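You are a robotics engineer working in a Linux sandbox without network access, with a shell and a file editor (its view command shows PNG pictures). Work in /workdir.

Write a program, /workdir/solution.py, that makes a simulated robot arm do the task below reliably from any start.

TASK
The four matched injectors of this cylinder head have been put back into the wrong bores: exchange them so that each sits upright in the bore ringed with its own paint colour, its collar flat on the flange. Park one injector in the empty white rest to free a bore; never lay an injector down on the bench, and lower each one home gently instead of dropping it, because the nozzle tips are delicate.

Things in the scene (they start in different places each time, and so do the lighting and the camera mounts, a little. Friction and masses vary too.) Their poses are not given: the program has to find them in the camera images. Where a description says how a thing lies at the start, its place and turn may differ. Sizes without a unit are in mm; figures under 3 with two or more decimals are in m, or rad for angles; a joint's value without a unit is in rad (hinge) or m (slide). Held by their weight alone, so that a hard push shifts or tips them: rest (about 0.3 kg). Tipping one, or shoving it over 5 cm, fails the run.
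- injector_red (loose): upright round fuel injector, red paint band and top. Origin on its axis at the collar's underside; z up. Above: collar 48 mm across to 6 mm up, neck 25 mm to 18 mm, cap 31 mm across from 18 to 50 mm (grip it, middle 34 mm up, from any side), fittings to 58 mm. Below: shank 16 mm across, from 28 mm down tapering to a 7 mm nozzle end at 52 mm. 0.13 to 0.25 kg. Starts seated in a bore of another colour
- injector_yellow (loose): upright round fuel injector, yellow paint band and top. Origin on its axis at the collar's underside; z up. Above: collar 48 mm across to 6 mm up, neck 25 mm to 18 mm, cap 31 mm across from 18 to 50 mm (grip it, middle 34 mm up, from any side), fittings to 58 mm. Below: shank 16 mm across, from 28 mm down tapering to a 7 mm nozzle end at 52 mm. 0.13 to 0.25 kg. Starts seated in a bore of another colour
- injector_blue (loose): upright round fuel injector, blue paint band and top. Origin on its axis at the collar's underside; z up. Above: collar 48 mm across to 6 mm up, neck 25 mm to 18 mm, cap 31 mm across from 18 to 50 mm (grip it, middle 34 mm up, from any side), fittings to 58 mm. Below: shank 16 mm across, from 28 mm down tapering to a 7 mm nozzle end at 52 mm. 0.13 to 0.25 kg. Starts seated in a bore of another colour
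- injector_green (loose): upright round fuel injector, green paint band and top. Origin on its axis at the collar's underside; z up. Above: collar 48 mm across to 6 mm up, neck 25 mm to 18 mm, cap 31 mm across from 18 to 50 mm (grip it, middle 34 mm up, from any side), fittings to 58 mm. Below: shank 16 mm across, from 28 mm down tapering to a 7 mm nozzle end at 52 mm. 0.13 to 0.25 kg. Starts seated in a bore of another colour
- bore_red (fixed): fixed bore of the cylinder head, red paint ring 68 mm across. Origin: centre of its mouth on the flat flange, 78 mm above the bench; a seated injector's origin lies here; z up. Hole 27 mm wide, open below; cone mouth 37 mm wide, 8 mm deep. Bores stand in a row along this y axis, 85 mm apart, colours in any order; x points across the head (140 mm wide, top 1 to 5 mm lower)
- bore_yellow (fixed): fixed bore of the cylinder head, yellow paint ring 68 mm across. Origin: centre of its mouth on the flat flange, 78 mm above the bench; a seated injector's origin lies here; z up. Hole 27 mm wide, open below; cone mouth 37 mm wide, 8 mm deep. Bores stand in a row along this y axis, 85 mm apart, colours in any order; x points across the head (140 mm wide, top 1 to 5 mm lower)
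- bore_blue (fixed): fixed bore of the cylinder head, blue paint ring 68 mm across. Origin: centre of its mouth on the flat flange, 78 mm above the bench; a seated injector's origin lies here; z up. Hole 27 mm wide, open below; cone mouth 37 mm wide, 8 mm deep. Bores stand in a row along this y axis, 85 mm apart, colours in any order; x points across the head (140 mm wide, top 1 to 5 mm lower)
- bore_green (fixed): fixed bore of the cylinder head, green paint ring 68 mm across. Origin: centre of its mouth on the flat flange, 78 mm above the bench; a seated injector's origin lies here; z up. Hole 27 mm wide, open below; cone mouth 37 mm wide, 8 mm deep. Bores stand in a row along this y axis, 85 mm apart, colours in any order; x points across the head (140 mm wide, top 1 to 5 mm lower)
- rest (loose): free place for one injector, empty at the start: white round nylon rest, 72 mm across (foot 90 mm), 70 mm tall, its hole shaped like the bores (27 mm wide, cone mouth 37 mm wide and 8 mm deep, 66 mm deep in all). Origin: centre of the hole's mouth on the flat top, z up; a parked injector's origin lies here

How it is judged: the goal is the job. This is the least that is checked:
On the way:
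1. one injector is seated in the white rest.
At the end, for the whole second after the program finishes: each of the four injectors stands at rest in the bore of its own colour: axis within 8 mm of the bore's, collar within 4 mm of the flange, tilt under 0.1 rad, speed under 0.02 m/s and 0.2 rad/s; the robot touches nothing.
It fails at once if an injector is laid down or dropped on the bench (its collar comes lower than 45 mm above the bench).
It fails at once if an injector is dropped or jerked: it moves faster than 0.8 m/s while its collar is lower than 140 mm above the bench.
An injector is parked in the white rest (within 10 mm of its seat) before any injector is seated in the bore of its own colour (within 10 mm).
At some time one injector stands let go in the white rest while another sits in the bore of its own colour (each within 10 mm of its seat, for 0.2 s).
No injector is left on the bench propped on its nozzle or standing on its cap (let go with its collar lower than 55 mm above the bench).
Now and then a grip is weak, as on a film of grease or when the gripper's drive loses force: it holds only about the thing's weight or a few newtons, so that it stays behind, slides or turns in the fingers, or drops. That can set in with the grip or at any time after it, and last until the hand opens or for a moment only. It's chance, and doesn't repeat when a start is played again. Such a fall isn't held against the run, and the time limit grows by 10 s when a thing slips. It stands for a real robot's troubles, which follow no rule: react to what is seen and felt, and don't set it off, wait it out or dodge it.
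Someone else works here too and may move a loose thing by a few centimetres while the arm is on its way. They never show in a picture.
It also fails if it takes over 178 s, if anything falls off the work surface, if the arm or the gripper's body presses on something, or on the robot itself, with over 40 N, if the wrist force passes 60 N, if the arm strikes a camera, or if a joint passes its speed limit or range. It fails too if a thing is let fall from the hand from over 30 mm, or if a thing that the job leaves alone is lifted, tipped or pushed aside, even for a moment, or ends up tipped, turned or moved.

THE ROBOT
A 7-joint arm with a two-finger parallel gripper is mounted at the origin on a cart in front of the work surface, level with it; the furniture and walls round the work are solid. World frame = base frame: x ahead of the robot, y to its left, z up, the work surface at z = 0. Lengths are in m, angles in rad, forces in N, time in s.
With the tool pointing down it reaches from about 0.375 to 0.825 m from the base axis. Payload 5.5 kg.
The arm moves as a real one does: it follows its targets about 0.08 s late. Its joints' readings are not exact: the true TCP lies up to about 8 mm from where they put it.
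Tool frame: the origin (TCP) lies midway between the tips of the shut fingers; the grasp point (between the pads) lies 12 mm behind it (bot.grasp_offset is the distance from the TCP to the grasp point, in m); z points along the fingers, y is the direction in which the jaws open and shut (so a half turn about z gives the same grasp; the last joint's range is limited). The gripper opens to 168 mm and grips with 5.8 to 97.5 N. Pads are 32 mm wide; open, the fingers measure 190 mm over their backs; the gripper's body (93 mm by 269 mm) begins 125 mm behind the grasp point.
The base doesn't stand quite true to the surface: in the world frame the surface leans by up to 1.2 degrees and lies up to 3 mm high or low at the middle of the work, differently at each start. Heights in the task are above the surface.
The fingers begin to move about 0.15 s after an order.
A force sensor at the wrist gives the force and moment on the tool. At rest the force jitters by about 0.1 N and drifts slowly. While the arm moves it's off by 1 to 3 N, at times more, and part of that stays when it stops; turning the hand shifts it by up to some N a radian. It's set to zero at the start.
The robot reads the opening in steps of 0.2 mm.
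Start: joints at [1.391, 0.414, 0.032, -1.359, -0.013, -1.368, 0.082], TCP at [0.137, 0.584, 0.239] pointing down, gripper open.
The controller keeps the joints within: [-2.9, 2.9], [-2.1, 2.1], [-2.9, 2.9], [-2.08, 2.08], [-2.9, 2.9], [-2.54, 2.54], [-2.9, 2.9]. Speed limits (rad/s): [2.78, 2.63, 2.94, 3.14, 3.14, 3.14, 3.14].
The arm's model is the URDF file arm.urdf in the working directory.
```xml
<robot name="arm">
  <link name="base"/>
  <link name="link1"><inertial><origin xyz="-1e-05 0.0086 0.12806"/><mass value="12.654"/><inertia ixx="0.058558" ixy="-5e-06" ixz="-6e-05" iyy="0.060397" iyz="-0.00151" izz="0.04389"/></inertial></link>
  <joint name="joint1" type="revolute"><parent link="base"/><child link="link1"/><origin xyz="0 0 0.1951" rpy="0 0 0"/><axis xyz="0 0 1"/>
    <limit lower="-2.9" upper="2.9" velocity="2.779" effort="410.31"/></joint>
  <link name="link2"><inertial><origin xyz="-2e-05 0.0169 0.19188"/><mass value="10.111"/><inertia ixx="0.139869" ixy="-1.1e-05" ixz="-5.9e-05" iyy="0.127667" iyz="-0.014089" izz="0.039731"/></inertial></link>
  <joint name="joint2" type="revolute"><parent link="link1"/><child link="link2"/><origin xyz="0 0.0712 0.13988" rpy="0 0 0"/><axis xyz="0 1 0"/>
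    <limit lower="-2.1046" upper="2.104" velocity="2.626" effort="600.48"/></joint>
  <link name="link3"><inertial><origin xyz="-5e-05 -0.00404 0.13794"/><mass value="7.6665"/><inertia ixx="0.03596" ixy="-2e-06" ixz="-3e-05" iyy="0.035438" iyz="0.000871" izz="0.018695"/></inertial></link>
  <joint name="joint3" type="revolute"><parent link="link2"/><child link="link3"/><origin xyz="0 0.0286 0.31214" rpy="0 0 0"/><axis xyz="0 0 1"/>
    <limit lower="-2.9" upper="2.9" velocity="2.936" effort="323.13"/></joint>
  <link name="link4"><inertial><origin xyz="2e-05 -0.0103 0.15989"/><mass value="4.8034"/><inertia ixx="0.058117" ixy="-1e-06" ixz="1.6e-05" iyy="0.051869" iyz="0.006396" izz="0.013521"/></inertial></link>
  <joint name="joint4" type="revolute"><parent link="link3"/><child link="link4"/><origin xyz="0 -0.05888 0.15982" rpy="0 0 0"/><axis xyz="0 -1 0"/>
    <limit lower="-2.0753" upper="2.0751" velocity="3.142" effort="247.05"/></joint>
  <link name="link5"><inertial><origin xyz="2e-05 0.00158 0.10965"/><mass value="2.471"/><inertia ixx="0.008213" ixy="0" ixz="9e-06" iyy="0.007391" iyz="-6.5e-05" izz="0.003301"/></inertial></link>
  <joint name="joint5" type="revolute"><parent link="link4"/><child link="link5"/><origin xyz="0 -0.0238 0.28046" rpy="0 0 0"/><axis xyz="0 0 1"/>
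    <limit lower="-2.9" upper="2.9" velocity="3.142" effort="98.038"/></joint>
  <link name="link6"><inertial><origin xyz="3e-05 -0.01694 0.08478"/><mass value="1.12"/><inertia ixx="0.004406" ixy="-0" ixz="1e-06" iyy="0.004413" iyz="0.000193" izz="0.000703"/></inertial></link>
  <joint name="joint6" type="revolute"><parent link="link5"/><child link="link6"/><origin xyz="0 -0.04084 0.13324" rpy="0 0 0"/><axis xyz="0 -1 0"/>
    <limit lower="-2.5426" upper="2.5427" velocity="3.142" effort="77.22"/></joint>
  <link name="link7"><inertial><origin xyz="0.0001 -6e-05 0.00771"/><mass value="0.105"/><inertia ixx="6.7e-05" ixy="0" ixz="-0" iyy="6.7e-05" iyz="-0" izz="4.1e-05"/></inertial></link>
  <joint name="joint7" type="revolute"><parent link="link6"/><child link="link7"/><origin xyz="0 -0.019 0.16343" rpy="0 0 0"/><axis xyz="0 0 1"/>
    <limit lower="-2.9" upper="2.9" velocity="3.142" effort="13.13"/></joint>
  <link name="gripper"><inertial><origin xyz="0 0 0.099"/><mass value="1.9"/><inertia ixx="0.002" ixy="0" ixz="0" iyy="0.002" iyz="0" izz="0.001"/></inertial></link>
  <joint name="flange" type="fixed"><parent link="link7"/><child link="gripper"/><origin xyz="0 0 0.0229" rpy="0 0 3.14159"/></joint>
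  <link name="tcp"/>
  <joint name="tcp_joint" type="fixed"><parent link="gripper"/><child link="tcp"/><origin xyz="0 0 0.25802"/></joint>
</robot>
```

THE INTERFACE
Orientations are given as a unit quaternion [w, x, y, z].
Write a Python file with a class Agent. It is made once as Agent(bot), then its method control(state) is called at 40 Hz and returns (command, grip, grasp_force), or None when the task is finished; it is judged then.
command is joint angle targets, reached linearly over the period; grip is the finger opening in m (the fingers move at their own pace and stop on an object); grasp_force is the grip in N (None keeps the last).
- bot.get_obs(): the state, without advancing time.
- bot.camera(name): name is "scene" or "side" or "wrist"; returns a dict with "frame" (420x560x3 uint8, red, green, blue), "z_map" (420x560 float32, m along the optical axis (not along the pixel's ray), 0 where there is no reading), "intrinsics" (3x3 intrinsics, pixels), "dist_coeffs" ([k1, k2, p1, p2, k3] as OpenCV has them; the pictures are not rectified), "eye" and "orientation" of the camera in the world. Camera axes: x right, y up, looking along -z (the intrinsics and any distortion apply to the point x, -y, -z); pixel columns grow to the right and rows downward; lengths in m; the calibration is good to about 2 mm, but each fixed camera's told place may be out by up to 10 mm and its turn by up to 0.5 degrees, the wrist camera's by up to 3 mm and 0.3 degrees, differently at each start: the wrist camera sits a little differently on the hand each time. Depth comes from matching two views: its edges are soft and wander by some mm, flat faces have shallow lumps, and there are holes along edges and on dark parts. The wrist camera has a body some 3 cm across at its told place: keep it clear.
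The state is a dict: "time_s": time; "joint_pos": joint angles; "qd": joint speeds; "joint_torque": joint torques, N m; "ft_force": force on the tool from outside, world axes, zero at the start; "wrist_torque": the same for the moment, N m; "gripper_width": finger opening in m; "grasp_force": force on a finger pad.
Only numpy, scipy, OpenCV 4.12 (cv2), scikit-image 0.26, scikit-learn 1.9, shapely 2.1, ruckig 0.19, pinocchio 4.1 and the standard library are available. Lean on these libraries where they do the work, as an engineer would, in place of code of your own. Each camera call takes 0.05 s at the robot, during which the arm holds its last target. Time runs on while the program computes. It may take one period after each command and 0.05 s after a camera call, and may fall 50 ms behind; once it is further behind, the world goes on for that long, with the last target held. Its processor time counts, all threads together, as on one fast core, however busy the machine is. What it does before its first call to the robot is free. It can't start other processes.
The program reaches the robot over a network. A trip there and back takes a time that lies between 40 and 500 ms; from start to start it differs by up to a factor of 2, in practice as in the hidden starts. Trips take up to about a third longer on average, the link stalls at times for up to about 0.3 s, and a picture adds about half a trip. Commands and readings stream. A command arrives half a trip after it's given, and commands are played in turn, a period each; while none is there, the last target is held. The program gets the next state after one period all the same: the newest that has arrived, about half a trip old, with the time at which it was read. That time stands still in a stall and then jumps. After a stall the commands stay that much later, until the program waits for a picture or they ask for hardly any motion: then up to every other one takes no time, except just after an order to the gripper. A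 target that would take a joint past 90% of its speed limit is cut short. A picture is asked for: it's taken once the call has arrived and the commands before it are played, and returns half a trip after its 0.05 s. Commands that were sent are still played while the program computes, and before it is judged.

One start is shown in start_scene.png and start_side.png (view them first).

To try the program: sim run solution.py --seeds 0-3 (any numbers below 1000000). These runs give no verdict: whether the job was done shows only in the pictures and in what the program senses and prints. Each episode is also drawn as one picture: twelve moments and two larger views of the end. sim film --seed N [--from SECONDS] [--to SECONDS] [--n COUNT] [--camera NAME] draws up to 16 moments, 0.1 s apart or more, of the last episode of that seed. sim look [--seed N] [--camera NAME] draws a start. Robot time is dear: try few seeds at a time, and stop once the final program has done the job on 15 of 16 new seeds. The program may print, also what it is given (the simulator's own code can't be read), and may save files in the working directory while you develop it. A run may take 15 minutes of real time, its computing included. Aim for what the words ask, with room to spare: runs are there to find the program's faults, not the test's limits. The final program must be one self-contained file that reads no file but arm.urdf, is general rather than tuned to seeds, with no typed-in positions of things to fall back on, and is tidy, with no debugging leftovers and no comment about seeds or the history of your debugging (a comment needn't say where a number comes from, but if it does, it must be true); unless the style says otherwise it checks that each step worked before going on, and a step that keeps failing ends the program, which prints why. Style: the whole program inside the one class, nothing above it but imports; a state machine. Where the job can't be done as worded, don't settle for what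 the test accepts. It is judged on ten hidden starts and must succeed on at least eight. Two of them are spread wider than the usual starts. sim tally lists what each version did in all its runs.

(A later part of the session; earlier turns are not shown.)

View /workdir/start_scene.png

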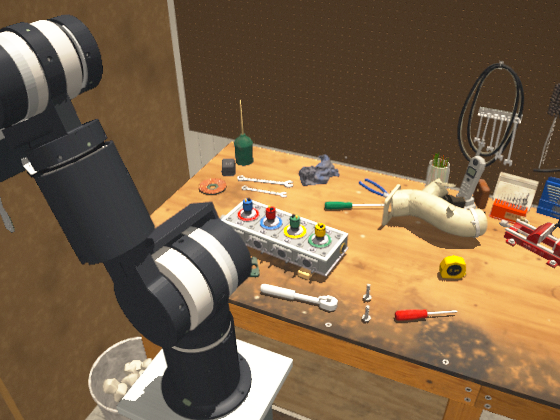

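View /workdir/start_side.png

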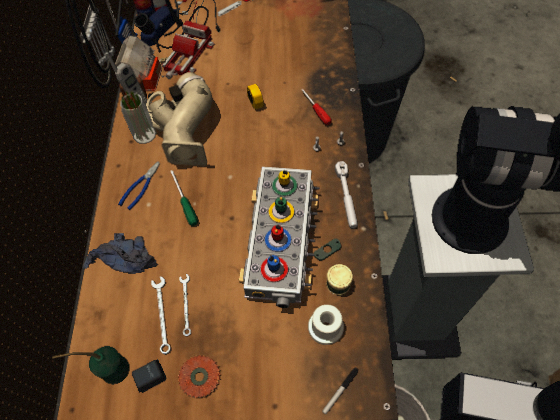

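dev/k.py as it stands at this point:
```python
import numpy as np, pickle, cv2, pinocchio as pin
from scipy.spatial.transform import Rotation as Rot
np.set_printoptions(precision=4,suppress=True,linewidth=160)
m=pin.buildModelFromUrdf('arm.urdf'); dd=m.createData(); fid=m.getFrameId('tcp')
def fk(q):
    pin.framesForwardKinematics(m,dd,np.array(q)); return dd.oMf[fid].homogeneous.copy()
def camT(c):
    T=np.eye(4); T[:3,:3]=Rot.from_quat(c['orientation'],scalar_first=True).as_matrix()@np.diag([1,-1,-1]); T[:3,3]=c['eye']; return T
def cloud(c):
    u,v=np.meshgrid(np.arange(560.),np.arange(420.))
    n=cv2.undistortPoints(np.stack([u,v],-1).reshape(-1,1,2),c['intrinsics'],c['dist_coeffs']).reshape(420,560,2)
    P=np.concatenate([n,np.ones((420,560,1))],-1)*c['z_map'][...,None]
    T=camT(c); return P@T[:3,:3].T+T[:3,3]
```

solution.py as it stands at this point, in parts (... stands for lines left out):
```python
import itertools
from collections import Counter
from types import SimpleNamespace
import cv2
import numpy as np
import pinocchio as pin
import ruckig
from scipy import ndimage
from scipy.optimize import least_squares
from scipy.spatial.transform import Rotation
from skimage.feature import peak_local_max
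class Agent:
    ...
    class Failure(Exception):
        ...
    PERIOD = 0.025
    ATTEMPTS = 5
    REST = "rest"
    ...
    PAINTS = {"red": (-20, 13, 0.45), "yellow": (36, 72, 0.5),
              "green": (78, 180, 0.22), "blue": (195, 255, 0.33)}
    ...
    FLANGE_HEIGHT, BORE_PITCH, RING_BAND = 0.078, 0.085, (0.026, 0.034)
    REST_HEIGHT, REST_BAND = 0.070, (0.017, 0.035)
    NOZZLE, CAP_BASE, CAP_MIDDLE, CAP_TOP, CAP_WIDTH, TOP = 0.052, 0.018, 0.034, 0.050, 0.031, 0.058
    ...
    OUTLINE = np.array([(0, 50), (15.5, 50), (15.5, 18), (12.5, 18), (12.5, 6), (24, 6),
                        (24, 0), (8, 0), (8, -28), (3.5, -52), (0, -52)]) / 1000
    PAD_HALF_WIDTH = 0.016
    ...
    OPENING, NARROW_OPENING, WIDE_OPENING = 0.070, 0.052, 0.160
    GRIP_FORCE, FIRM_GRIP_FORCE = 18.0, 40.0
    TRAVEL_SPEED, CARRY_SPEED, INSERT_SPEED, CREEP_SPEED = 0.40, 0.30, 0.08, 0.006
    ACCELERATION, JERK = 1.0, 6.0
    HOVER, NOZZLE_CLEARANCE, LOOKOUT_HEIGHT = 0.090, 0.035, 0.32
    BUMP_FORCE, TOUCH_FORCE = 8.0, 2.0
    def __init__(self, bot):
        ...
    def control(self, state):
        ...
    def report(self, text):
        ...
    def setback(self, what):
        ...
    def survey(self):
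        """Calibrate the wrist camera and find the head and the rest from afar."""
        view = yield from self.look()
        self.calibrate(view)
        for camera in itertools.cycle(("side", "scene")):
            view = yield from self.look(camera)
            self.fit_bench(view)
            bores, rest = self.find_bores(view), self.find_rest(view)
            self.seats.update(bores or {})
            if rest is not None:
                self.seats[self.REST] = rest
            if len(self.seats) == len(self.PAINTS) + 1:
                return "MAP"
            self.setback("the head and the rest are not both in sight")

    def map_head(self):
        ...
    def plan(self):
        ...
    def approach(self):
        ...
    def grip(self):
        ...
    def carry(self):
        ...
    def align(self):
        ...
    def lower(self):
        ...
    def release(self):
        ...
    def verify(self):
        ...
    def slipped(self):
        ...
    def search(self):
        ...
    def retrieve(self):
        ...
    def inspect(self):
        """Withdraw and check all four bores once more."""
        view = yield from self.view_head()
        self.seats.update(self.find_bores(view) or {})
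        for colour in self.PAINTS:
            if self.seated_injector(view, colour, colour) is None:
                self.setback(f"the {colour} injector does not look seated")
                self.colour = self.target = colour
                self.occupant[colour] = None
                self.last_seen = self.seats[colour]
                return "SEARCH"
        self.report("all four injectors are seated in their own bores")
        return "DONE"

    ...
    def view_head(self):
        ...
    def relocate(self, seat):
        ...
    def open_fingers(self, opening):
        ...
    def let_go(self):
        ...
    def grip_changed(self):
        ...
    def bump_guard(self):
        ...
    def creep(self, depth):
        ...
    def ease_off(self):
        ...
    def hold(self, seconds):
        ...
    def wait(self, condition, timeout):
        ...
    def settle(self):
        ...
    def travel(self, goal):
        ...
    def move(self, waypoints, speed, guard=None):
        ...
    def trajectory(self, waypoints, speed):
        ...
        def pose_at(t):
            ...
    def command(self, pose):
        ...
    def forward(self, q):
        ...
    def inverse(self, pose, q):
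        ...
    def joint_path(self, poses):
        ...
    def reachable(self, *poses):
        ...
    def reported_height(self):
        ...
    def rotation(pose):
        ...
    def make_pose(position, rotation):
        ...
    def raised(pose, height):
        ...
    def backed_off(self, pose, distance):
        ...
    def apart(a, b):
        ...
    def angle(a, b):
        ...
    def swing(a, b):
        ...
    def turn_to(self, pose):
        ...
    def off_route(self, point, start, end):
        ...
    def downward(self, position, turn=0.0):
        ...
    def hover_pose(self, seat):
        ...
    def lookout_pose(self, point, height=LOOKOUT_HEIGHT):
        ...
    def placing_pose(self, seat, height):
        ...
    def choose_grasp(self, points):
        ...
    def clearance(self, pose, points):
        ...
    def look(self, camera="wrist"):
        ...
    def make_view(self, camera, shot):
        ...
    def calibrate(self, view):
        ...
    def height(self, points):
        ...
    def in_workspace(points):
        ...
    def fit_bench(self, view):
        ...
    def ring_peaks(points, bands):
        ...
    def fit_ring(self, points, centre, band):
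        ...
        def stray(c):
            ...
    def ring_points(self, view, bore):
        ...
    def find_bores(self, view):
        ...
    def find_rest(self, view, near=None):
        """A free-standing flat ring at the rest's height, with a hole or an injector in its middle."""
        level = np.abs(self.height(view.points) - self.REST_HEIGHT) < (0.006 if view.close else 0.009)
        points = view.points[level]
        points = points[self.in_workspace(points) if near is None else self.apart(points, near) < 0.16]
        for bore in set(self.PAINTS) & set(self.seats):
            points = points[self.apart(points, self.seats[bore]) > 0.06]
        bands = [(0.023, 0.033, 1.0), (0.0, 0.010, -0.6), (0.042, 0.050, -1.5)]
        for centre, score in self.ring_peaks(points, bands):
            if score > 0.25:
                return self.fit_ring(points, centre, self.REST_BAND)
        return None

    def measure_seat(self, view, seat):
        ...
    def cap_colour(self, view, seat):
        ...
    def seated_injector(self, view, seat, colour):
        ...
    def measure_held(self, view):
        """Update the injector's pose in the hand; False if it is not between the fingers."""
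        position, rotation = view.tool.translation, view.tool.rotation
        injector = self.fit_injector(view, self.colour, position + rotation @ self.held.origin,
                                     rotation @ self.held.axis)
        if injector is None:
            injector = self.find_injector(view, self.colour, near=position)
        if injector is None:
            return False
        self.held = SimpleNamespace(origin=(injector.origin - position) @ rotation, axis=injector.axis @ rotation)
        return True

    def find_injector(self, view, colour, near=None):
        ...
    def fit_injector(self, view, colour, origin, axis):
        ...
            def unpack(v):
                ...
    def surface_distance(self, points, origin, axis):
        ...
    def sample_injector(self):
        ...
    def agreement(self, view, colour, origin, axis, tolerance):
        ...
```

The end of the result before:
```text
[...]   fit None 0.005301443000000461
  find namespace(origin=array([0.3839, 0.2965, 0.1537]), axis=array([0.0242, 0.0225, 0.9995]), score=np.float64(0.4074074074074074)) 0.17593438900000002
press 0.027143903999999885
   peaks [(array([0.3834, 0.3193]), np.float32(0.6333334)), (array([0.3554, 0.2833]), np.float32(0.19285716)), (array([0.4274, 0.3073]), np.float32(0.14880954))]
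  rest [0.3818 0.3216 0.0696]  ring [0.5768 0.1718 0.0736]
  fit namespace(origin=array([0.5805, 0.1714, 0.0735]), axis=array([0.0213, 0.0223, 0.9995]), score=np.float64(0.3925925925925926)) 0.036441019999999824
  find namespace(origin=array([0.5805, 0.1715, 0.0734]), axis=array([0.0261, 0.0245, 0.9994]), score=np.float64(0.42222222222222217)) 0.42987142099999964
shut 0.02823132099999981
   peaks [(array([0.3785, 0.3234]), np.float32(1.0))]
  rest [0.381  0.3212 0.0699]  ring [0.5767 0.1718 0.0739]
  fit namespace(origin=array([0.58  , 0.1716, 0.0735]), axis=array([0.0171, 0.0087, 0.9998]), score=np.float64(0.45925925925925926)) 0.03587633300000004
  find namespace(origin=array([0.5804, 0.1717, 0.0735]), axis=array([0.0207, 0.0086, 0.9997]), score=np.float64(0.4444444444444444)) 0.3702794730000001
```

```bash
cd /workdir; python3 - <<'E'
s=open('solution.py').read()
s=s.replace("""            if score > 0.25:
""","""            if score > (0.25 if view.close else 0.55):
""")
s=s.replace("""            bores, rest = self.find_bores(view), self.find_rest(view)
            self.seats.update(bores or {})
            if rest is not None:
                self.seats[self.REST] = rest
""","""            self.seats.update(self.find_bores(view) or {})
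            rest = self.find_rest(view)
            if rest is not None:
                self.seats.setdefault(self.REST, rest)
""")
s=s.replace("""        self.held = SimpleNamespace(origin=(injector.origin - position) @ rotation, axis=injector.axis @ rotation)
        return True
""","""        self.held.origin = (injector.origin - position) @ rotation
        if self.angle(injector.axis @ rotation, self.held.axis) > 0.06:     # else within the fit's noise
            self.held.axis = injector.axis @ rotation
        return True
""")
open('solution.py','w').write(s)
E
cat > dev/wrap.py <<'E'

import pickle, os, traceback, time as _t
_Base = Agent
class Agent(_Base):
    def __init__(s, bot):
        super().__init__(bot); s.log=[]; s.pics=[]; s.msgs=[]; s.id=None; s.was=None
    def make_view(s, camera, shot):
        sh=dict(shot); sh['z_map']=shot['z_map'].astype(np.float32)
        s.pics.append(dict(cam=camera,shot=sh,obs=s.obs,state=s.state,seats=dict(s.seats),bench=s.bench.copy(),up=s.up.copy(),colour=s.colour,target=s.target,source=s.source,occupant=dict(s.occupant),held=None if s.held is None else dict(vars(s.held)),pose=s.pose,q=s.q,row_yaw=s.row_yaw))
        return super().make_view(camera, shot)
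    def report(s,t):
        s.msgs.append(t); super().report(t)
    def control(s, st):
        try: r=super().control(st)
        except Exception:
            print(traceback.format_exc()); r=None
        s.log.append((s.state,st,s.pose,s.opening,s.force))
        if r is None or (st['time_s']>176 and s.id is None):
            s.id='data/r_%d_%d.pkl'%(_t.time()%1e6,np.random.SeedSequence().entropy%1000)
            pickle.dump((s.pics,s.log,s.msgs),open(s.id,'wb')); print(s.id, 'shift',s.camera_shift.round(4))
        return r
E
cat > dev/run.sh <<'E'
cd /workdir; cat solution.py dev/wrap.py $2 > dev/rec.py; sim run dev/rec.py --seeds $1
E
time bash dev/run.sh 1-2
```

```text
seed 1: ran (115.54 s, 0.38 s of it while the program computed)
  peaks (forces smoothed over 0.04 s; joint_speed as a share of its limit): {'wrist_N': 4.84, 'joint_speed': 0.34}
  printed:
    [  4.3 s] bores hold red: blue, yellow: green, green: yellow, blue: red
    [  4.4 s] yellow injector: green -> rest
    [ 21.0 s] yellow injector seated in rest, 0.6 mm off centre
    [ 21.0 s] green injector: yellow -> green
    [ 36.8 s] green injector seated in green, 1.7 mm off centre
    [ 36.8 s] yellow injector: rest -> yellow
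    [ 41.3 s] the yellow injector slipped
    [ 44.1 s] yellow injector found in rest
    [ 44.2 s] yellow injector: rest -> yellow
    [ 61.1 s] yellow injector seated in yellow, 0.4 mm off centre
    [ 61.1 s] red injector: blue -> rest
    [ 77.8 s] red injector seated in rest, 1.2 mm off centre
    [ 77.9 s] blue injector: red -> blue
    [ 94.2 s] blue injector seated in blue, 0.9 mm off centre
    [ 94.2 s] red injector: rest -> red
    [112.0 s] red injector seated in red, 1.0 mm off centre
    [114.0 s] all four injectors are seated in their own bores
    data/r_215460_946.pkl shift [0.0012 0.0003 0.    ]
seed 2: ran (97.62 s, 0.43 s of it while the program computed)
  peaks (forces smoothed over 0.04 s; joint_speed as a share of its limit): {'wrist_N': 6.62, 'joint_speed': 0.34}; upsets: ['rest was moved 19 mm at 10.4 s']
  printed:
    [  4.7 s] bores hold red: blue, yellow: green, green: red, blue: yellow
    [  4.8 s] yellow injector: blue -> rest
    [ 11.7 s] cannot see the rest seat
    [ 25.6 s] yellow injector seated in rest, 0.8 mm off centre
    [ 25.6 s] blue injector: red -> blue
    [ 43.1 s] blue injector seated in blue, 0.2 mm off centre
    [ 43.1 s] red injector: green -> red
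    [ 59.4 s] red injector seated in red, 0.8 mm off centre
    [ 59.4 s] green injector: yellow -> green
    [ 75.8 s] green injector seated in green, 1.2 mm off centre
    [ 75.8 s] yellow injector: rest -> yellow
    [ 94.1 s] yellow injector seated in yellow, 0.9 mm off centre
    [ 96.1 s] all four injectors are seated in their own bores
    data/r_215374_690.pkl shift [ 0.0022 -0.0022  0.    ]
seed 1 drawn, picture: /workdir/pics/film_4_1.png
seed 2 drawn, picture: /workdir/pics/film_4_2.png
2 run

real	5m20.055s
user	0m0.037s
sys	0m0.011s
```

View /workdir/pics/film_4_1.png

```bash
cd /workdir; cat > dev/tl.py <<'E'
import sys; sys.path[:0]=['.','dev']
from k import *
import glob
pics,log,msgs=pickle.load(open(glob.glob('data/*%s*'%sys.argv[1])[0],'rb'))
if len(sys.argv)==2:
  last=None;o=[]
  for s,st,p,w,f in log:
    if s!=last: o.append('%s %.1f'%(s,st['time_s'])); last=s
  print(' | '.join(o))
else:
  a,b=map(float,sys.argv[2:4])
  for s,st,p,w,f in log[::int(sys.argv[4]) if len(sys.argv)>4 else 2]:
    if a<st['time_s']<b: print(s,round(st['time_s'],2),p[:3],fk(st['joint_pos'])[:3,3],w,round(st['gripper_width'],4),round(st['grasp_force'],1),st['ft_force'].round(1))
E
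cat > dev/pv.py <<'E'
import sys; sys.path[:0]=['.','dev']
from k import *
import glob
pics,log,msgs=pickle.load(open(glob.glob('data/*%s*'%sys.argv[1])[0],'rb'))
a,b=map(float,sys.argv[2:4]); o=[]
for i,p in enumerate(pics):
  if a<=p['obs']['time_s']<=b:
    im=p['shot']['frame'][:320,:,::-1].copy(); cv2.putText(im,'%d %s %.1f'%(i,p['state'],p['obs']['time_s']),(5,20),0,.6,(255,255,255),2); o.append(im)
o=o[:12]; o+=[o[0]*0]*(-len(o)%3)
cv2.imwrite('m.png',np.vstack([np.hstack(o[i:i+3]) for i in range(0,len(o),3)]))
E
python3 dev/tl.py 215460; python3 dev/tl.py 215460 39 42.2;python3 dev/tl.py 215460 10 19 4; python3 dev/pv.py 215374 5 30
```

View /workdir/m.png

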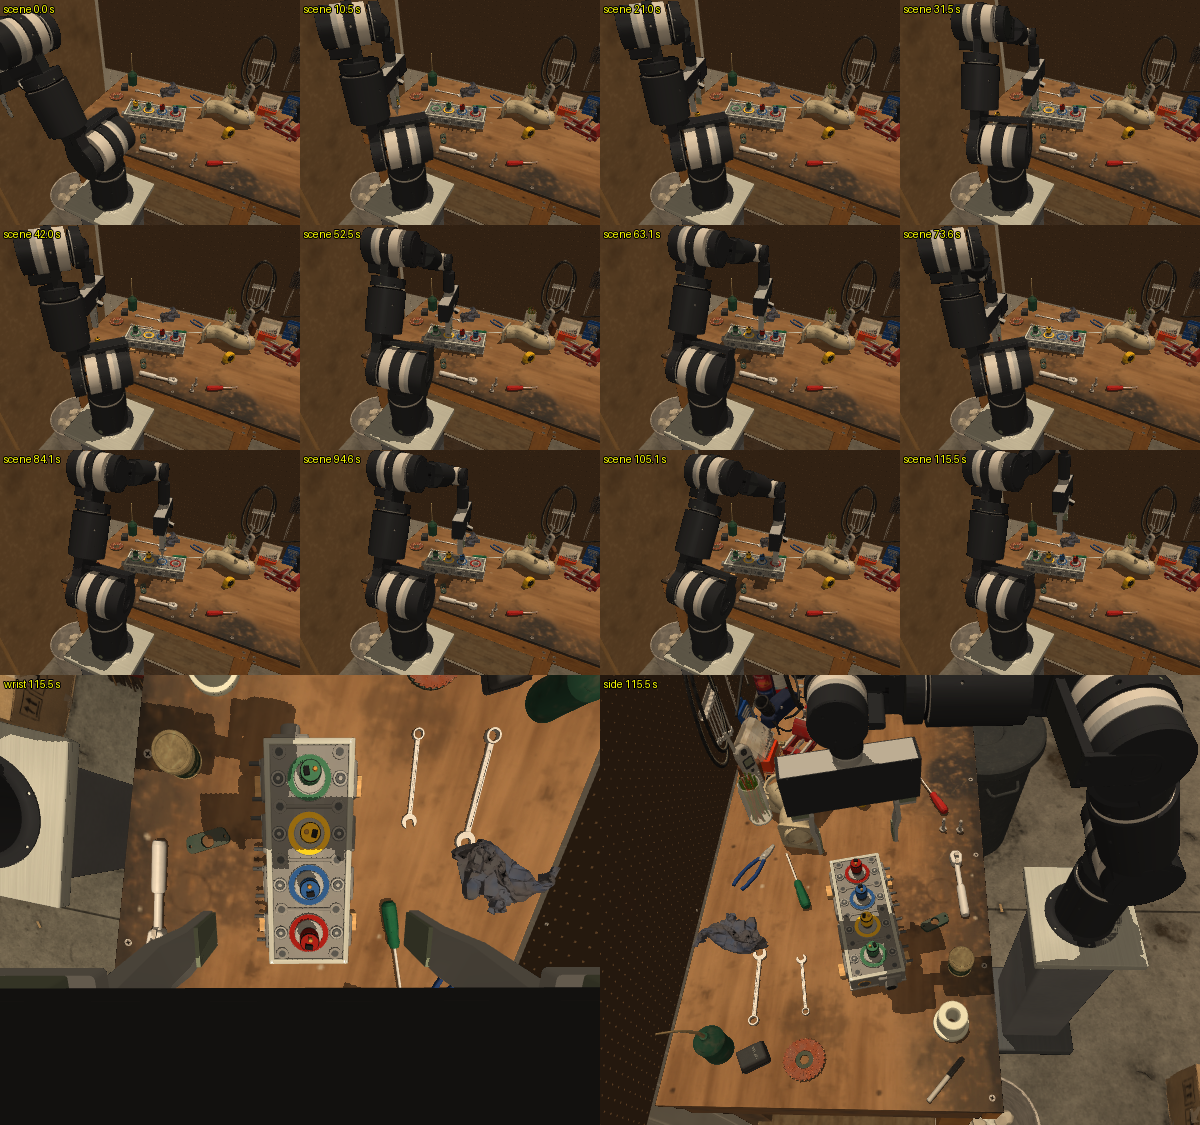

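```text
SURVEY 0.0 | MAP 0.6 | PLAN 4.1 | APPROACH 4.4 | GRIP 7.7 | CARRY 8.4 | ALIGN 10.4 | LOWER 10.6 | RELEASE 18.8 | VERIFY 20.2 | PLAN 20.7 | APPROACH 21.0 | GRIP 24.3 | CARRY 24.9 | ALIGN 26.2 | LOWER 26.4 | RELEASE 34.7 | VERIFY 36.0 | PLAN 36.5 | APPROACH 36.8 | GRIP 39.9 | CARRY 40.6 | SLIPPED 41.3 | SEARCH 42.4 | PLAN 43.9 | APPROACH 44.2 | GRIP 47.3 | CARRY 48.0 | ALIGN 50.6 | LOWER 50.8 | RELEASE 59.0 | VERIFY 60.4 | PLAN 60.8 | APPROACH 61.1 | GRIP 63.7 | CARRY 64.3 | ALIGN 67.2 | LOWER 67.4 | RELEASE 75.6 | VERIFY 77.0 | PLAN 77.6 | APPROACH 77.9 | GRIP 81.5 | CARRY 82.2 | ALIGN 83.5 | LOWER 83.6 | RELEASE 91.9 | VERIFY 93.4 | PLAN 93.9 | APPROACH 94.2 | GRIP 97.6 | CARRY 98.3 | ALIGN 101.4 | LOWER 101.6 | RELEASE 109.8 | VERIFY 111.2 | PLAN 111.7 | INSPECT 112.0 | DONE 113.7
APPROACH 39.01 [0.3804 0.321  0.1518] [0.3822 0.3202 0.1589] 0.07 0.0701 0.0 [0.5 1.1 0.3]
APPROACH 39.06 [0.3804 0.321  0.1478] [0.3814 0.3194 0.1581] 0.07 0.0701 0.0 [ 0.1  0.6 -0.2]
APPROACH 39.11 [0.3804 0.321  0.1438] [0.3811 0.3191 0.1574] 0.07 0.0701 0.0 [0.3 0.6 0.3]
APPROACH 39.17 [0.3804 0.321  0.1398] [0.3815 0.3197 0.1564] 0.07 0.0701 0.0 [0.5 0.7 0.5]
APPROACH 39.22 [0.3804 0.321  0.1358] [0.382  0.3204 0.1547] 0.07 0.0701 0.0 [0.5 1.1 1.3]
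APPROACH 39.26 [0.3804 0.321  0.1318] [0.382  0.3208 0.1524] 0.07 0.0701 0.0 [0.3 1.1 1.3]
APPROACH 39.31 [0.3804 0.321  0.1278] [0.3816 0.3209 0.1486] 0.07 0.0701 0.0 [-0.1  1.   0.8]
APPROACH 39.37 [0.3804 0.321  0.1238] [0.381  0.3208 0.1434] 0.07 0.0701 0.0 [0.2 0.9 0.3]
APPROACH 39.41 [0.3804 0.321  0.1198] [0.3806 0.3208 0.1395] 0.07 0.0701 0.0 [ 0.1  1.  -0.2]
APPROACH 39.46 [0.3804 0.321  0.1158] [0.3803 0.3208 0.135 ] 0.07 0.0701 0.0 [ 0.5  1.6 -0.1]
APPROACH 39.5 [0.3804 0.321  0.1118] [0.3802 0.3208 0.1313] 0.07 0.0701 0.0 [ 0.5  0.8 -0.1]
APPROACH 39.55 [0.3804 0.321  0.1078] [0.38   0.3209 0.1271] 0.07 0.0701 0.0 [0.6 0.7 0.2]
APPROACH 39.61 [0.3804 0.321  0.1038] [0.38   0.3211 0.1224] 0.07 0.0701 0.0 [1.  0.7 0.3]
APPROACH 39.66 [0.3804 0.321  0.0998] [0.38   0.3212 0.1184] 0.07 0.0701 0.0 [ 0.7  0.6 -0.1]
APPROACH 39.71 [0.3804 0.321  0.0961] [0.38   0.3212 0.1145] 0.07 0.0701 0.0 [0.3 0.9 0.1]
APPROACH 39.76 [0.3804 0.321  0.0934] [0.38   0.3213 0.1105] 0.07 0.0701 0.0 [0.6 1.  0.8]
APPROACH 39.8 [0.3804 0.321  0.0922] [0.3799 0.3214 0.1072] 0.07 0.0701 0.0 [0.5 1.2 0.5]
APPROACH 39.85 [0.3804 0.321  0.092 ] [0.3799 0.3214 0.1033] 0.07 0.0701 0.0 [-0.1  0.8  0.1]
GRIP 39.85 [0.3804 0.321  0.092 ] [0.3799 0.3214 0.1033] 0.07 0.0701 0.0 [-0.1  0.8  0.1]
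GRIP 39.96 [0.3804 0.321  0.092 ] [0.3799 0.321  0.0951] 0.0 0.0701 0.0 [ 0.7  0.3 -0.8]
GRIP 40.0 [0.3804 0.321  0.092 ] [0.3796 0.3207 0.0928] 0.0 0.0701 0.0 [ 0.5  0.5 -1.6]
GRIP 40.06 [0.3804 0.321  0.092 ] [0.3793 0.3203 0.0913] 0.0 0.0701 0.0 [ 0.2  0.2 -1. ]
GRIP 40.11 [0.3804 0.321  0.092 ] [0.3796 0.3205 0.0913] 0.0 0.0701 0.0 [0.4 0.7 0.3]
GRIP 40.16 [0.3804 0.321  0.092 ] [0.3799 0.3208 0.0913] 0.0 0.0701 0.0 [0.8 1.  0.3]
GRIP 40.21 [0.3804 0.321  0.092 ] [0.38   0.3208 0.0912] 0.0 0.0701 0.0 [0.5 0.8 0.4]
GRIP 40.26 [0.3804 0.321  0.092 ] [0.38   0.3208 0.0913] 0.0 0.0701 0.0 [0.6 0.7 0.3]
GRIP 40.31 [0.3804 0.321  0.092 ] [0.38   0.3208 0.0913] 0.0 0.0684 0.0 [0.6 0.7 0.1]
GRIP 40.37 [0.3804 0.321  0.092 ] [0.38   0.3208 0.0912] 0.0 0.0596 0.0 [0.5 0.6 0. ]
GRIP 40.41 [0.3804 0.321  0.092 ] [0.38   0.3208 0.0913] 0.0 0.0514 0.0 [0.6 0.5 0.1]
GRIP 40.46 [0.3804 0.321  0.092 ] [0.38   0.3207 0.0913] 0.0 0.041 0.0 [0.7 0.6 0.1]
GRIP 40.52 [0.3804 0.321  0.092 ] [0.3801 0.3208 0.0913] 0.0 0.0306 18.0 [-0.6  0.3  3.1]
GRIP 40.55 [0.3804 0.321  0.092 ] [0.3801 0.3208 0.0913] 0.0 0.0306 18.0 [0.6 1.1 2.1]
CARRY 40.62 [0.3804 0.321  0.092 ] [0.3801 0.3208 0.0913] 0.0 0.0306 18.0 [0.7 1.3 2.5]
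CARRY 40.67 [0.3804 0.321  0.0924] [0.3801 0.3208 0.0913] 0.0 0.0306 18.0 [0.6 1.2 2.4]
CARRY 40.71 [0.3804 0.321  0.0939] [0.3801 0.3208 0.0913] 0.0 0.0306 18.0 [1.  1.  0.8]
CARRY 40.76 [0.3804 0.321  0.0974] [0.3801 0.3208 0.0913] 0.0 0.0306 18.0 [1.1 0.9 0.8]
CARRY 40.81 [0.3804 0.321  0.1032] [0.3801 0.3208 0.0913] 0.0 0.0306 18.0 [ 0.5  0.7 -1.6]
CARRY 40.85 [0.3804 0.321  0.1115] [0.3802 0.3208 0.0914] 0.0 0.0306 18.0 [ 0.4  0.6 -1.7]
CARRY 40.9 [0.3804 0.321  0.1223] [0.3803 0.3209 0.0917] 0.0 0.0306 18.0 [ 0.5  0.8 -1.8]
CARRY 40.96 [0.3804 0.321  0.1353] [0.3803 0.321  0.0927] 0.0 0.0306 18.0 [ 1.6  1.6 -2.8]
CARRY 41.01 [0.3804 0.321  0.1496] [0.3792 0.3198 0.0954] 0.0 0.0306 18.0 [ 0.7  1.1 -3.8]
CARRY 41.07 [0.3804 0.321  0.1645] [0.3783 0.3189 0.1021] 0.0 0.0306 18.0 [ 0.4  0.8 -3.6]
CARRY 41.11 [0.3804 0.321  0.1795] [0.3784 0.3189 0.1093] 0.0 0.0304 18.0 [ 0.5  0.6 -3.3]
CARRY 41.17 [0.3804 0.321  0.1929] [0.3789 0.3192 0.1224] 0.0 0.0198 0.0 [ 1.4  0.7 -1.8]
CARRY 41.21 [0.3804 0.321  0.2009] [0.3793 0.3195 0.1336] 0.0 0.0082 0.0 [ 0.9 -0.2 -1.4]
CARRY 41.26 [0.3804 0.321  0.2042] [0.3798 0.3199 0.1484] 0.0 0.0029 0.0 [ 0.9  0.3 -0.8]
SLIPPED 41.32 [0.3804 0.321  0.2042] [0.3805 0.3204 0.1667] 0.0 0.0008 0.0 [0.7 0.9 0.3]
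SLIPPED 41.35 [0.3804 0.321  0.2042] [0.3809 0.3207 0.1772] 0.0 0.0005 0.0 [0.8 0.9 2.4]
SLIPPED 41.41 [0.3804 0.321  0.2042] [0.3821 0.3218 0.1936] 0.0 0.0005 0.0 [-0.1  0.5  4.3]
SLIPPED 41.45 [0.3804 0.321  0.2042] [0.3832 0.3228 0.2021] 0.0 0.0005 0.0 [0.5 0.4 5.6]
SLIPPED 41.52 [0.3804 0.321  0.2042] [0.3839 0.3233 0.208 ] 0.07 0.0005 0.0 [1.5 1.  3.9]
SLIPPED 41.83 [0.3804 0.321  0.2042] [0.3809 0.3215 0.2046] 0.07 0.0005 0.0 [ 0.6  0.6 -0. ]
SLIPPED 41.88 [0.3804 0.321  0.2042] [0.3807 0.3214 0.2044] 0.07 0.0005 0.0 [0.7 0.5 0. ]
SLIPPED 41.92 [0.3804 0.321  0.2042] [0.3806 0.3213 0.2043] 0.07 0.0005 0.0 [0.6 0.6 0.2]
SLIPPED 41.98 [0.3804 0.321  0.2042] [0.3805 0.3213 0.2043] 0.07 0.0005 0.0 [0.7 0.7 0.3]
SLIPPED 42.02 [0.3804 0.321  0.2042] [0.3805 0.3214 0.2043] 0.07 0.0005 0.0 [0.6 0.7 0.1]
SLIPPED 42.08 [0.3804 0.321  0.2042] [0.3804 0.3213 0.2043] 0.07 0.002 0.0 [0.6 0.7 0.3]
SLIPPED 42.12 [0.3804 0.321  0.2042] [0.3803 0.3213 0.2043] 0.07 0.0079 0.0 [0.5 0.7 0.3]
SLIPPED 42.17 [0.3804 0.321  0.2042] [0.3803 0.3213 0.2042] 0.07 0.0173 0.0 [0.6 0.6 0.3]
CARRY 10.05 [0.3876 0.3229 0.1833] [0.414  0.2993 0.1841] 0.0 0.0306 18.0 [ 0.7  1.8 -1.5]
CARRY 10.14 [0.3865 0.3238 0.1824] [0.3975 0.3126 0.1844] 0.0 0.0306 18.0 [-0.6  1.5 -1.7]
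CARRY 10.24 [0.3865 0.3238 0.179 ] [0.3874 0.3216 0.1845] 0.0 0.0306 18.0 [-1.3  2.1 -1.6]
CARRY 10.34 [0.3865 0.3238 0.1775] [0.3855 0.3242 0.1841] 0.0 0.0306 18.0 [ 0.2  1.1 -1.8]
ALIGN 10.44 [0.3865 0.3238 0.1775] [0.3864 0.325  0.1827] 0.0 0.0306 18.0 [ 0.8  0.7 -1.2]
ALIGN 10.55 [0.3865 0.3238 0.1775] [0.3863 0.3241 0.1793] 0.0 0.0306 18.0 [ 0.5  0.4 -3. ]
LOWER 10.92 [0.3864 0.3237 0.1771] [0.3864 0.3235 0.1775] 0.0 0.0306 18.0 [ 0.7  0.7 -2.3]
LOWER 11.01 [0.3857 0.3233 0.1726] [0.3864 0.3235 0.1775] 0.0 0.0306 18.0 [ 0.5  0.6 -2.3]
LOWER 11.12 [0.3844 0.3226 0.165 ] [0.3866 0.3237 0.1775] 0.0 0.0306 18.0 [ 0.4  0.3 -2.1]
LOWER 11.22 [0.3833 0.322  0.1586] [0.3872 0.3244 0.1755] 0.0 0.0306 18.0 [ 0.9  1.2 -0.7]
LOWER 11.31 [0.383  0.3219 0.1536] [0.3862 0.3234 0.1694] 0.0 0.0306 18.0 [ 0.6  1.6 -1.4]
LOWER 11.42 [0.3828 0.3219 0.146 ] [0.3837 0.3211 0.1603] 0.0 0.0306 18.0 [ 0.6  0.6 -3.5]
LOWER 11.53 [0.3825 0.3218 0.138 ] [0.3831 0.3205 0.1544] 0.0 0.0306 18.0 [ 0.3  0.  -2.3]
LOWER 11.62 [0.3823 0.3218 0.13  ] [0.384  0.3214 0.1492] 0.0 0.0306 18.0 [ 0.3  0.8 -1.7]
LOWER 11.72 [0.382  0.3218 0.122 ] [0.3835 0.3211 0.1405] 0.0 0.0306 18.0 [ 0.4  0.  -1.9]
LOWER 11.82 [0.3818 0.3218 0.114 ] [0.3827 0.3211 0.1326] 0.0 0.0306 18.0 [ 0.7  0.8 -2.2]
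LOWER 11.92 [0.3816 0.3217 0.106 ] [0.3821 0.3214 0.1246] 0.0 0.0306 18.0 [ 0.6  0.9 -2. ]
LOWER 12.02 [0.3813 0.3217 0.0982] [0.3817 0.3218 0.1167] 0.0 0.0306 18.0 [ 1.4  0.3 -2.3]
LOWER 12.12 [0.3812 0.3217 0.0939] [0.3813 0.322  0.1081] 0.0 0.0306 18.0 [ 1.   0.8 -2.5]
LOWER 12.22 [0.3812 0.3217 0.0935] [0.381  0.322  0.1008] 0.0 0.0306 18.0 [ 0.9  0.9 -1.9]
LOWER 12.32 [0.3812 0.3217 0.0935] [0.3802 0.3215 0.0939] 0.0 0.0306 18.0 [ 0.8  0.4 -3.6]
LOWER 12.42 [0.3812 0.3217 0.0935] [0.38   0.3214 0.0923] 0.0 0.0306 18.0 [ 0.5  0.8 -2.4]
LOWER 12.52 [0.3812 0.3217 0.0935] [0.3804 0.3213 0.0923] 0.0 0.0306 18.0 [ 0.4  0.7 -1.9]
LOWER 12.62 [0.3812 0.3217 0.0929] [0.3804 0.3212 0.0923] 0.0 0.0306 18.0 [ 0.6  0.7 -1.9]
LOWER 12.72 [0.3812 0.3217 0.0925] [0.3805 0.3212 0.0923] 0.0 0.0306 18.0 [ 0.4  0.7 -2. ]
LOWER 12.82 [0.3812 0.3217 0.0925] [0.3808 0.3214 0.0923] 0.0 0.0306 18.0 [ 0.5  0.8 -2. ]
LOWER 12.92 [0.3812 0.3217 0.0925] [0.3812 0.3218 0.0923] 0.0 0.0306 18.0 [ 0.7  0.8 -2. ]
LOWER 13.02 [0.3812 0.3217 0.0925] [0.3813 0.3218 0.0923] 0.0 0.0306 18.0 [ 0.6  0.6 -2.1]
LOWER 13.12 [0.3812 0.3217 0.0925] [0.3813 0.3218 0.0923] 0.0 0.0306 18.0 [ 0.7  0.7 -2.2]
LOWER 13.22 [0.3812 0.3217 0.0925] [0.3813 0.3218 0.0923] 0.0 0.0306 18.0 [ 0.7  0.6 -2.1]
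LOWER 13.32 [0.3812 0.3217 0.0925] [0.3813 0.3218 0.0923] 0.0 0.0306 18.0 [ 0.6  0.7 -2.2]
LOWER 13.42 [0.3812 0.3217 0.0925] [0.3813 0.3218 0.0923] 0.0 0.0306 18.0 [ 0.6  0.7 -2.1]
LOWER 13.51 [0.3812 0.3217 0.0925] [0.3813 0.3218 0.0923] 0.0 0.0306 18.0 [ 0.5  0.7 -2. ]
LOWER 13.62 [0.3812 0.3217 0.0925] [0.3814 0.3218 0.0924] 0.0 0.0306 18.0 [ 0.5  0.6 -2.3]
LOWER 13.72 [0.3812 0.3217 0.0925] [0.3814 0.3219 0.0926] 0.0 0.0306 18.0 [ 0.4  0.6 -2.2]
LOWER 13.81 [0.3812 0.3217 0.0925] [0.3814 0.3219 0.0926] 0.0 0.0306 18.0 [ 0.7  0.7 -2.3]
LOWER 13.92 [0.3812 0.3217 0.0925] [0.3812 0.3217 0.0925] 0.0 0.0306 18.0 [ 0.5  0.8 -2.2]
LOWER 14.02 [0.3812 0.3217 0.0925] [0.3812 0.3217 0.0925] 0.0 0.0306 18.0 [ 0.5  0.8 -2.4]
LOWER 14.12 [0.3812 0.3217 0.0925] [0.3812 0.3217 0.0925] 0.0 0.0306 18.0 [ 0.5  0.7 -2.3]
LOWER 14.22 [0.3812 0.3217 0.0925] [0.3812 0.3217 0.0925] 0.0 0.0306 18.0 [ 0.6  0.7 -2.4]
LOWER 14.32 [0.3812 0.3217 0.0925] [0.3812 0.3217 0.0925] 0.0 0.0306 18.0 [ 0.4  0.7 -2.3]
LOWER 14.43 [0.3812 0.3217 0.0925] [0.3812 0.3217 0.0925] 0.0 0.0306 18.0 [ 0.6  0.7 -2.4]
LOWER 14.52 [0.3812 0.3217 0.0925] [0.3812 0.3217 0.0925] 0.0 0.0306 18.0 [ 0.5  0.8 -2.3]
LOWER 14.62 [0.3812 0.3217 0.0925] [0.3812 0.3217 0.0925] 0.0 0.0306 18.0 [ 0.5  0.8 -2.4]
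LOWER 14.72 [0.3812 0.3217 0.0925] [0.3812 0.3217 0.0925] 0.0 0.0306 18.0 [ 0.5  0.7 -2.3]
LOWER 14.82 [0.3812 0.3217 0.0925] [0.3812 0.3216 0.0925] 0.0 0.0306 18.0 [ 0.5  0.6 -2.3]
LOWER 14.92 [0.3812 0.3217 0.0925] [0.3812 0.3217 0.0925] 0.0 0.0306 18.0 [ 0.5  0.8 -2.3]
LOWER 15.02 [0.3812 0.3217 0.0925] [0.3812 0.3217 0.0925] 0.0 0.0306 18.0 [ 0.5  0.6 -2.3]
LOWER 15.12 [0.3812 0.3217 0.0925] [0.3812 0.3217 0.0925] 0.0 0.0306 18.0 [ 0.4  0.8 -2.3]
LOWER 15.22 [0.3812 0.3217 0.0925] [0.3812 0.3217 0.0925] 0.0 0.0306 18.0 [ 0.6  0.8 -2.3]
LOWER 15.32 [0.3812 0.3217 0.0925] [0.3812 0.3217 0.0925] 0.0 0.0306 18.0 [ 0.6  0.8 -2.3]
LOWER 15.42 [0.3812 0.3217 0.0925] [0.3812 0.3217 0.0925] 0.0 0.0306 18.0 [ 0.6  0.7 -2.3]
LOWER 15.52 [0.3812 0.3217 0.0925] [0.3812 0.3217 0.0925] 0.0 0.0306 18.0 [ 0.6  0.8 -2.3]
LOWER 15.62 [0.3812 0.3217 0.0925] [0.3812 0.3217 0.0925] 0.0 0.0306 18.0 [ 0.6  0.7 -2.4]
LOWER 15.72 [0.3812 0.3217 0.0925] [0.3812 0.3217 0.0925] 0.0 0.0306 18.0 [ 0.7  0.8 -2.3]
LOWER 15.82 [0.3812 0.3217 0.0925] [0.3812 0.3217 0.0925] 0.0 0.0306 18.0 [ 0.6  0.7 -2.4]
LOWER 15.92 [0.3812 0.3217 0.0925] [0.3812 0.3217 0.0925] 0.0 0.0306 18.0 [ 0.6  0.9 -2.2]
LOWER 16.02 [0.3812 0.3217 0.0925] [0.3812 0.3217 0.0925] 0.0 0.0306 18.0 [ 0.6  0.8 -2.3]
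LOWER 16.12 [0.3812 0.3217 0.0925] [0.3812 0.3217 0.0925] 0.0 0.0306 18.0 [ 0.5  0.8 -2.4]
LOWER 16.22 [0.3812 0.3217 0.0925] [0.3812 0.3217 0.0925] 0.0 0.0306 18.0 [ 0.6  0.6 -2.3]
LOWER 16.32 [0.3812 0.3217 0.0925] [0.3812 0.3217 0.0925] 0.0 0.0306 18.0 [ 0.5  0.9 -2.3]
LOWER 16.43 [0.3812 0.3217 0.0925] [0.3812 0.3217 0.0925] 0.0 0.0306 18.0 [ 0.6  0.7 -2.3]
LOWER 16.52 [0.3812 0.3217 0.0925] [0.3812 0.3217 0.0925] 0.0 0.0306 18.0 [ 0.5  0.7 -2.3]
LOWER 16.62 [0.3812 0.3217 0.0925] [0.3812 0.3217 0.0925] 0.0 0.0306 18.0 [ 0.6  0.9 -2.3]
LOWER 16.72 [0.3812 0.3217 0.0925] [0.3812 0.3217 0.0925] 0.0 0.0306 18.0 [ 0.5  0.9 -2.3]
LOWER 16.82 [0.3812 0.3217 0.0925] [0.3812 0.3217 0.0925] 0.0 0.0306 18.0 [ 0.4  0.7 -2.3]
LOWER 16.93 [0.3812 0.3217 0.0925] [0.3812 0.3217 0.0925] 0.0 0.0306 18.0 [ 0.5  0.8 -2.4]
LOWER 17.02 [0.3812 0.3217 0.0925] [0.3812 0.3217 0.0925] 0.0 0.0306 18.0 [ 0.5  0.8 -2.3]
LOWER 17.12 [0.3812 0.3217 0.0925] [0.3812 0.3217 0.0925] 0.0 0.0306 18.0 [ 0.6  0.7 -2.3]
LOWER 17.22 [0.3812 0.3217 0.0925] [0.3812 0.3217 0.0925] 0.0 0.0306 18.0 [ 0.5  0.7 -2.2]
LOWER 17.32 [0.3812 0.3217 0.0925] [0.3812 0.3217 0.0925] 0.0 0.0306 18.0 [ 0.5  0.8 -2.2]
LOWER 17.43 [0.3812 0.3217 0.0925] [0.3812 0.3217 0.0925] 0.0 0.0306 18.0 [ 0.5  0.7 -2.4]
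LOWER 17.52 [0.3812 0.3217 0.0925] [0.3812 0.3217 0.0925] 0.0 0.0306 18.0 [ 0.6  0.7 -2.3]
LOWER 17.62 [0.3812 0.3217 0.0925] [0.3812 0.3217 0.0925] 0.0 0.0306 18.0 [ 0.4  0.8 -2.2]
LOWER 17.71 [0.3812 0.3217 0.0925] [0.3812 0.3217 0.0925] 0.0 0.0306 18.0 [ 0.5  0.7 -2.4]
LOWER 17.82 [0.3812 0.3217 0.0925] [0.3812 0.3217 0.0925] 0.0 0.0306 18.0 [ 0.4  0.7 -2.4]
LOWER 17.92 [0.3812 0.3217 0.0925] [0.3812 0.3217 0.0925] 0.0 0.0306 18.0 [ 0.6  0.8 -2.3]
LOWER 18.02 [0.3812 0.3217 0.0925] [0.3812 0.3217 0.0925] 0.0 0.0306 18.0 [ 0.5  0.8 -2.3]
LOWER 18.12 [0.3812 0.3217 0.0925] [0.3812 0.3217 0.0925] 0.0 0.0306 18.0 [ 0.6  0.7 -2.3]
LOWER 18.22 [0.3812 0.3217 0.0925] [0.3812 0.3217 0.0925] 0.0 0.0306 18.0 [ 0.5  0.8 -2.2]
LOWER 18.31 [0.3812 0.3217 0.0925] [0.3812 0.3217 0.0925] 0.0 0.0306 18.0 [ 0.5  0.7 -2.3]
LOWER 18.42 [0.3812 0.3217 0.0925] [0.3812 0.3217 0.0925] 0.0 0.0306 18.0 [ 0.4  0.8 -2.3]
LOWER 18.52 [0.3812 0.3217 0.0925] [0.3812 0.3217 0.0925] 0.0 0.0306 18.0 [ 0.5  0.8 -2.2]
LOWER 18.62 [0.3812 0.3217 0.0925] [0.3812 0.3217 0.0925] 0.0 0.0306 18.0 [ 0.7  0.9 -2.4]
LOWER 18.72 [0.3812 0.3217 0.0925] [0.3812 0.3217 0.0925] 0.0 0.0306 18.0 [ 0.5  0.8 -2.3]
RELEASE 18.82 [0.3812 0.3217 0.0925] [0.3812 0.3217 0.0925] 0.052 0.0306 18.0 [ 0.5  0.7 -2.3]
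```

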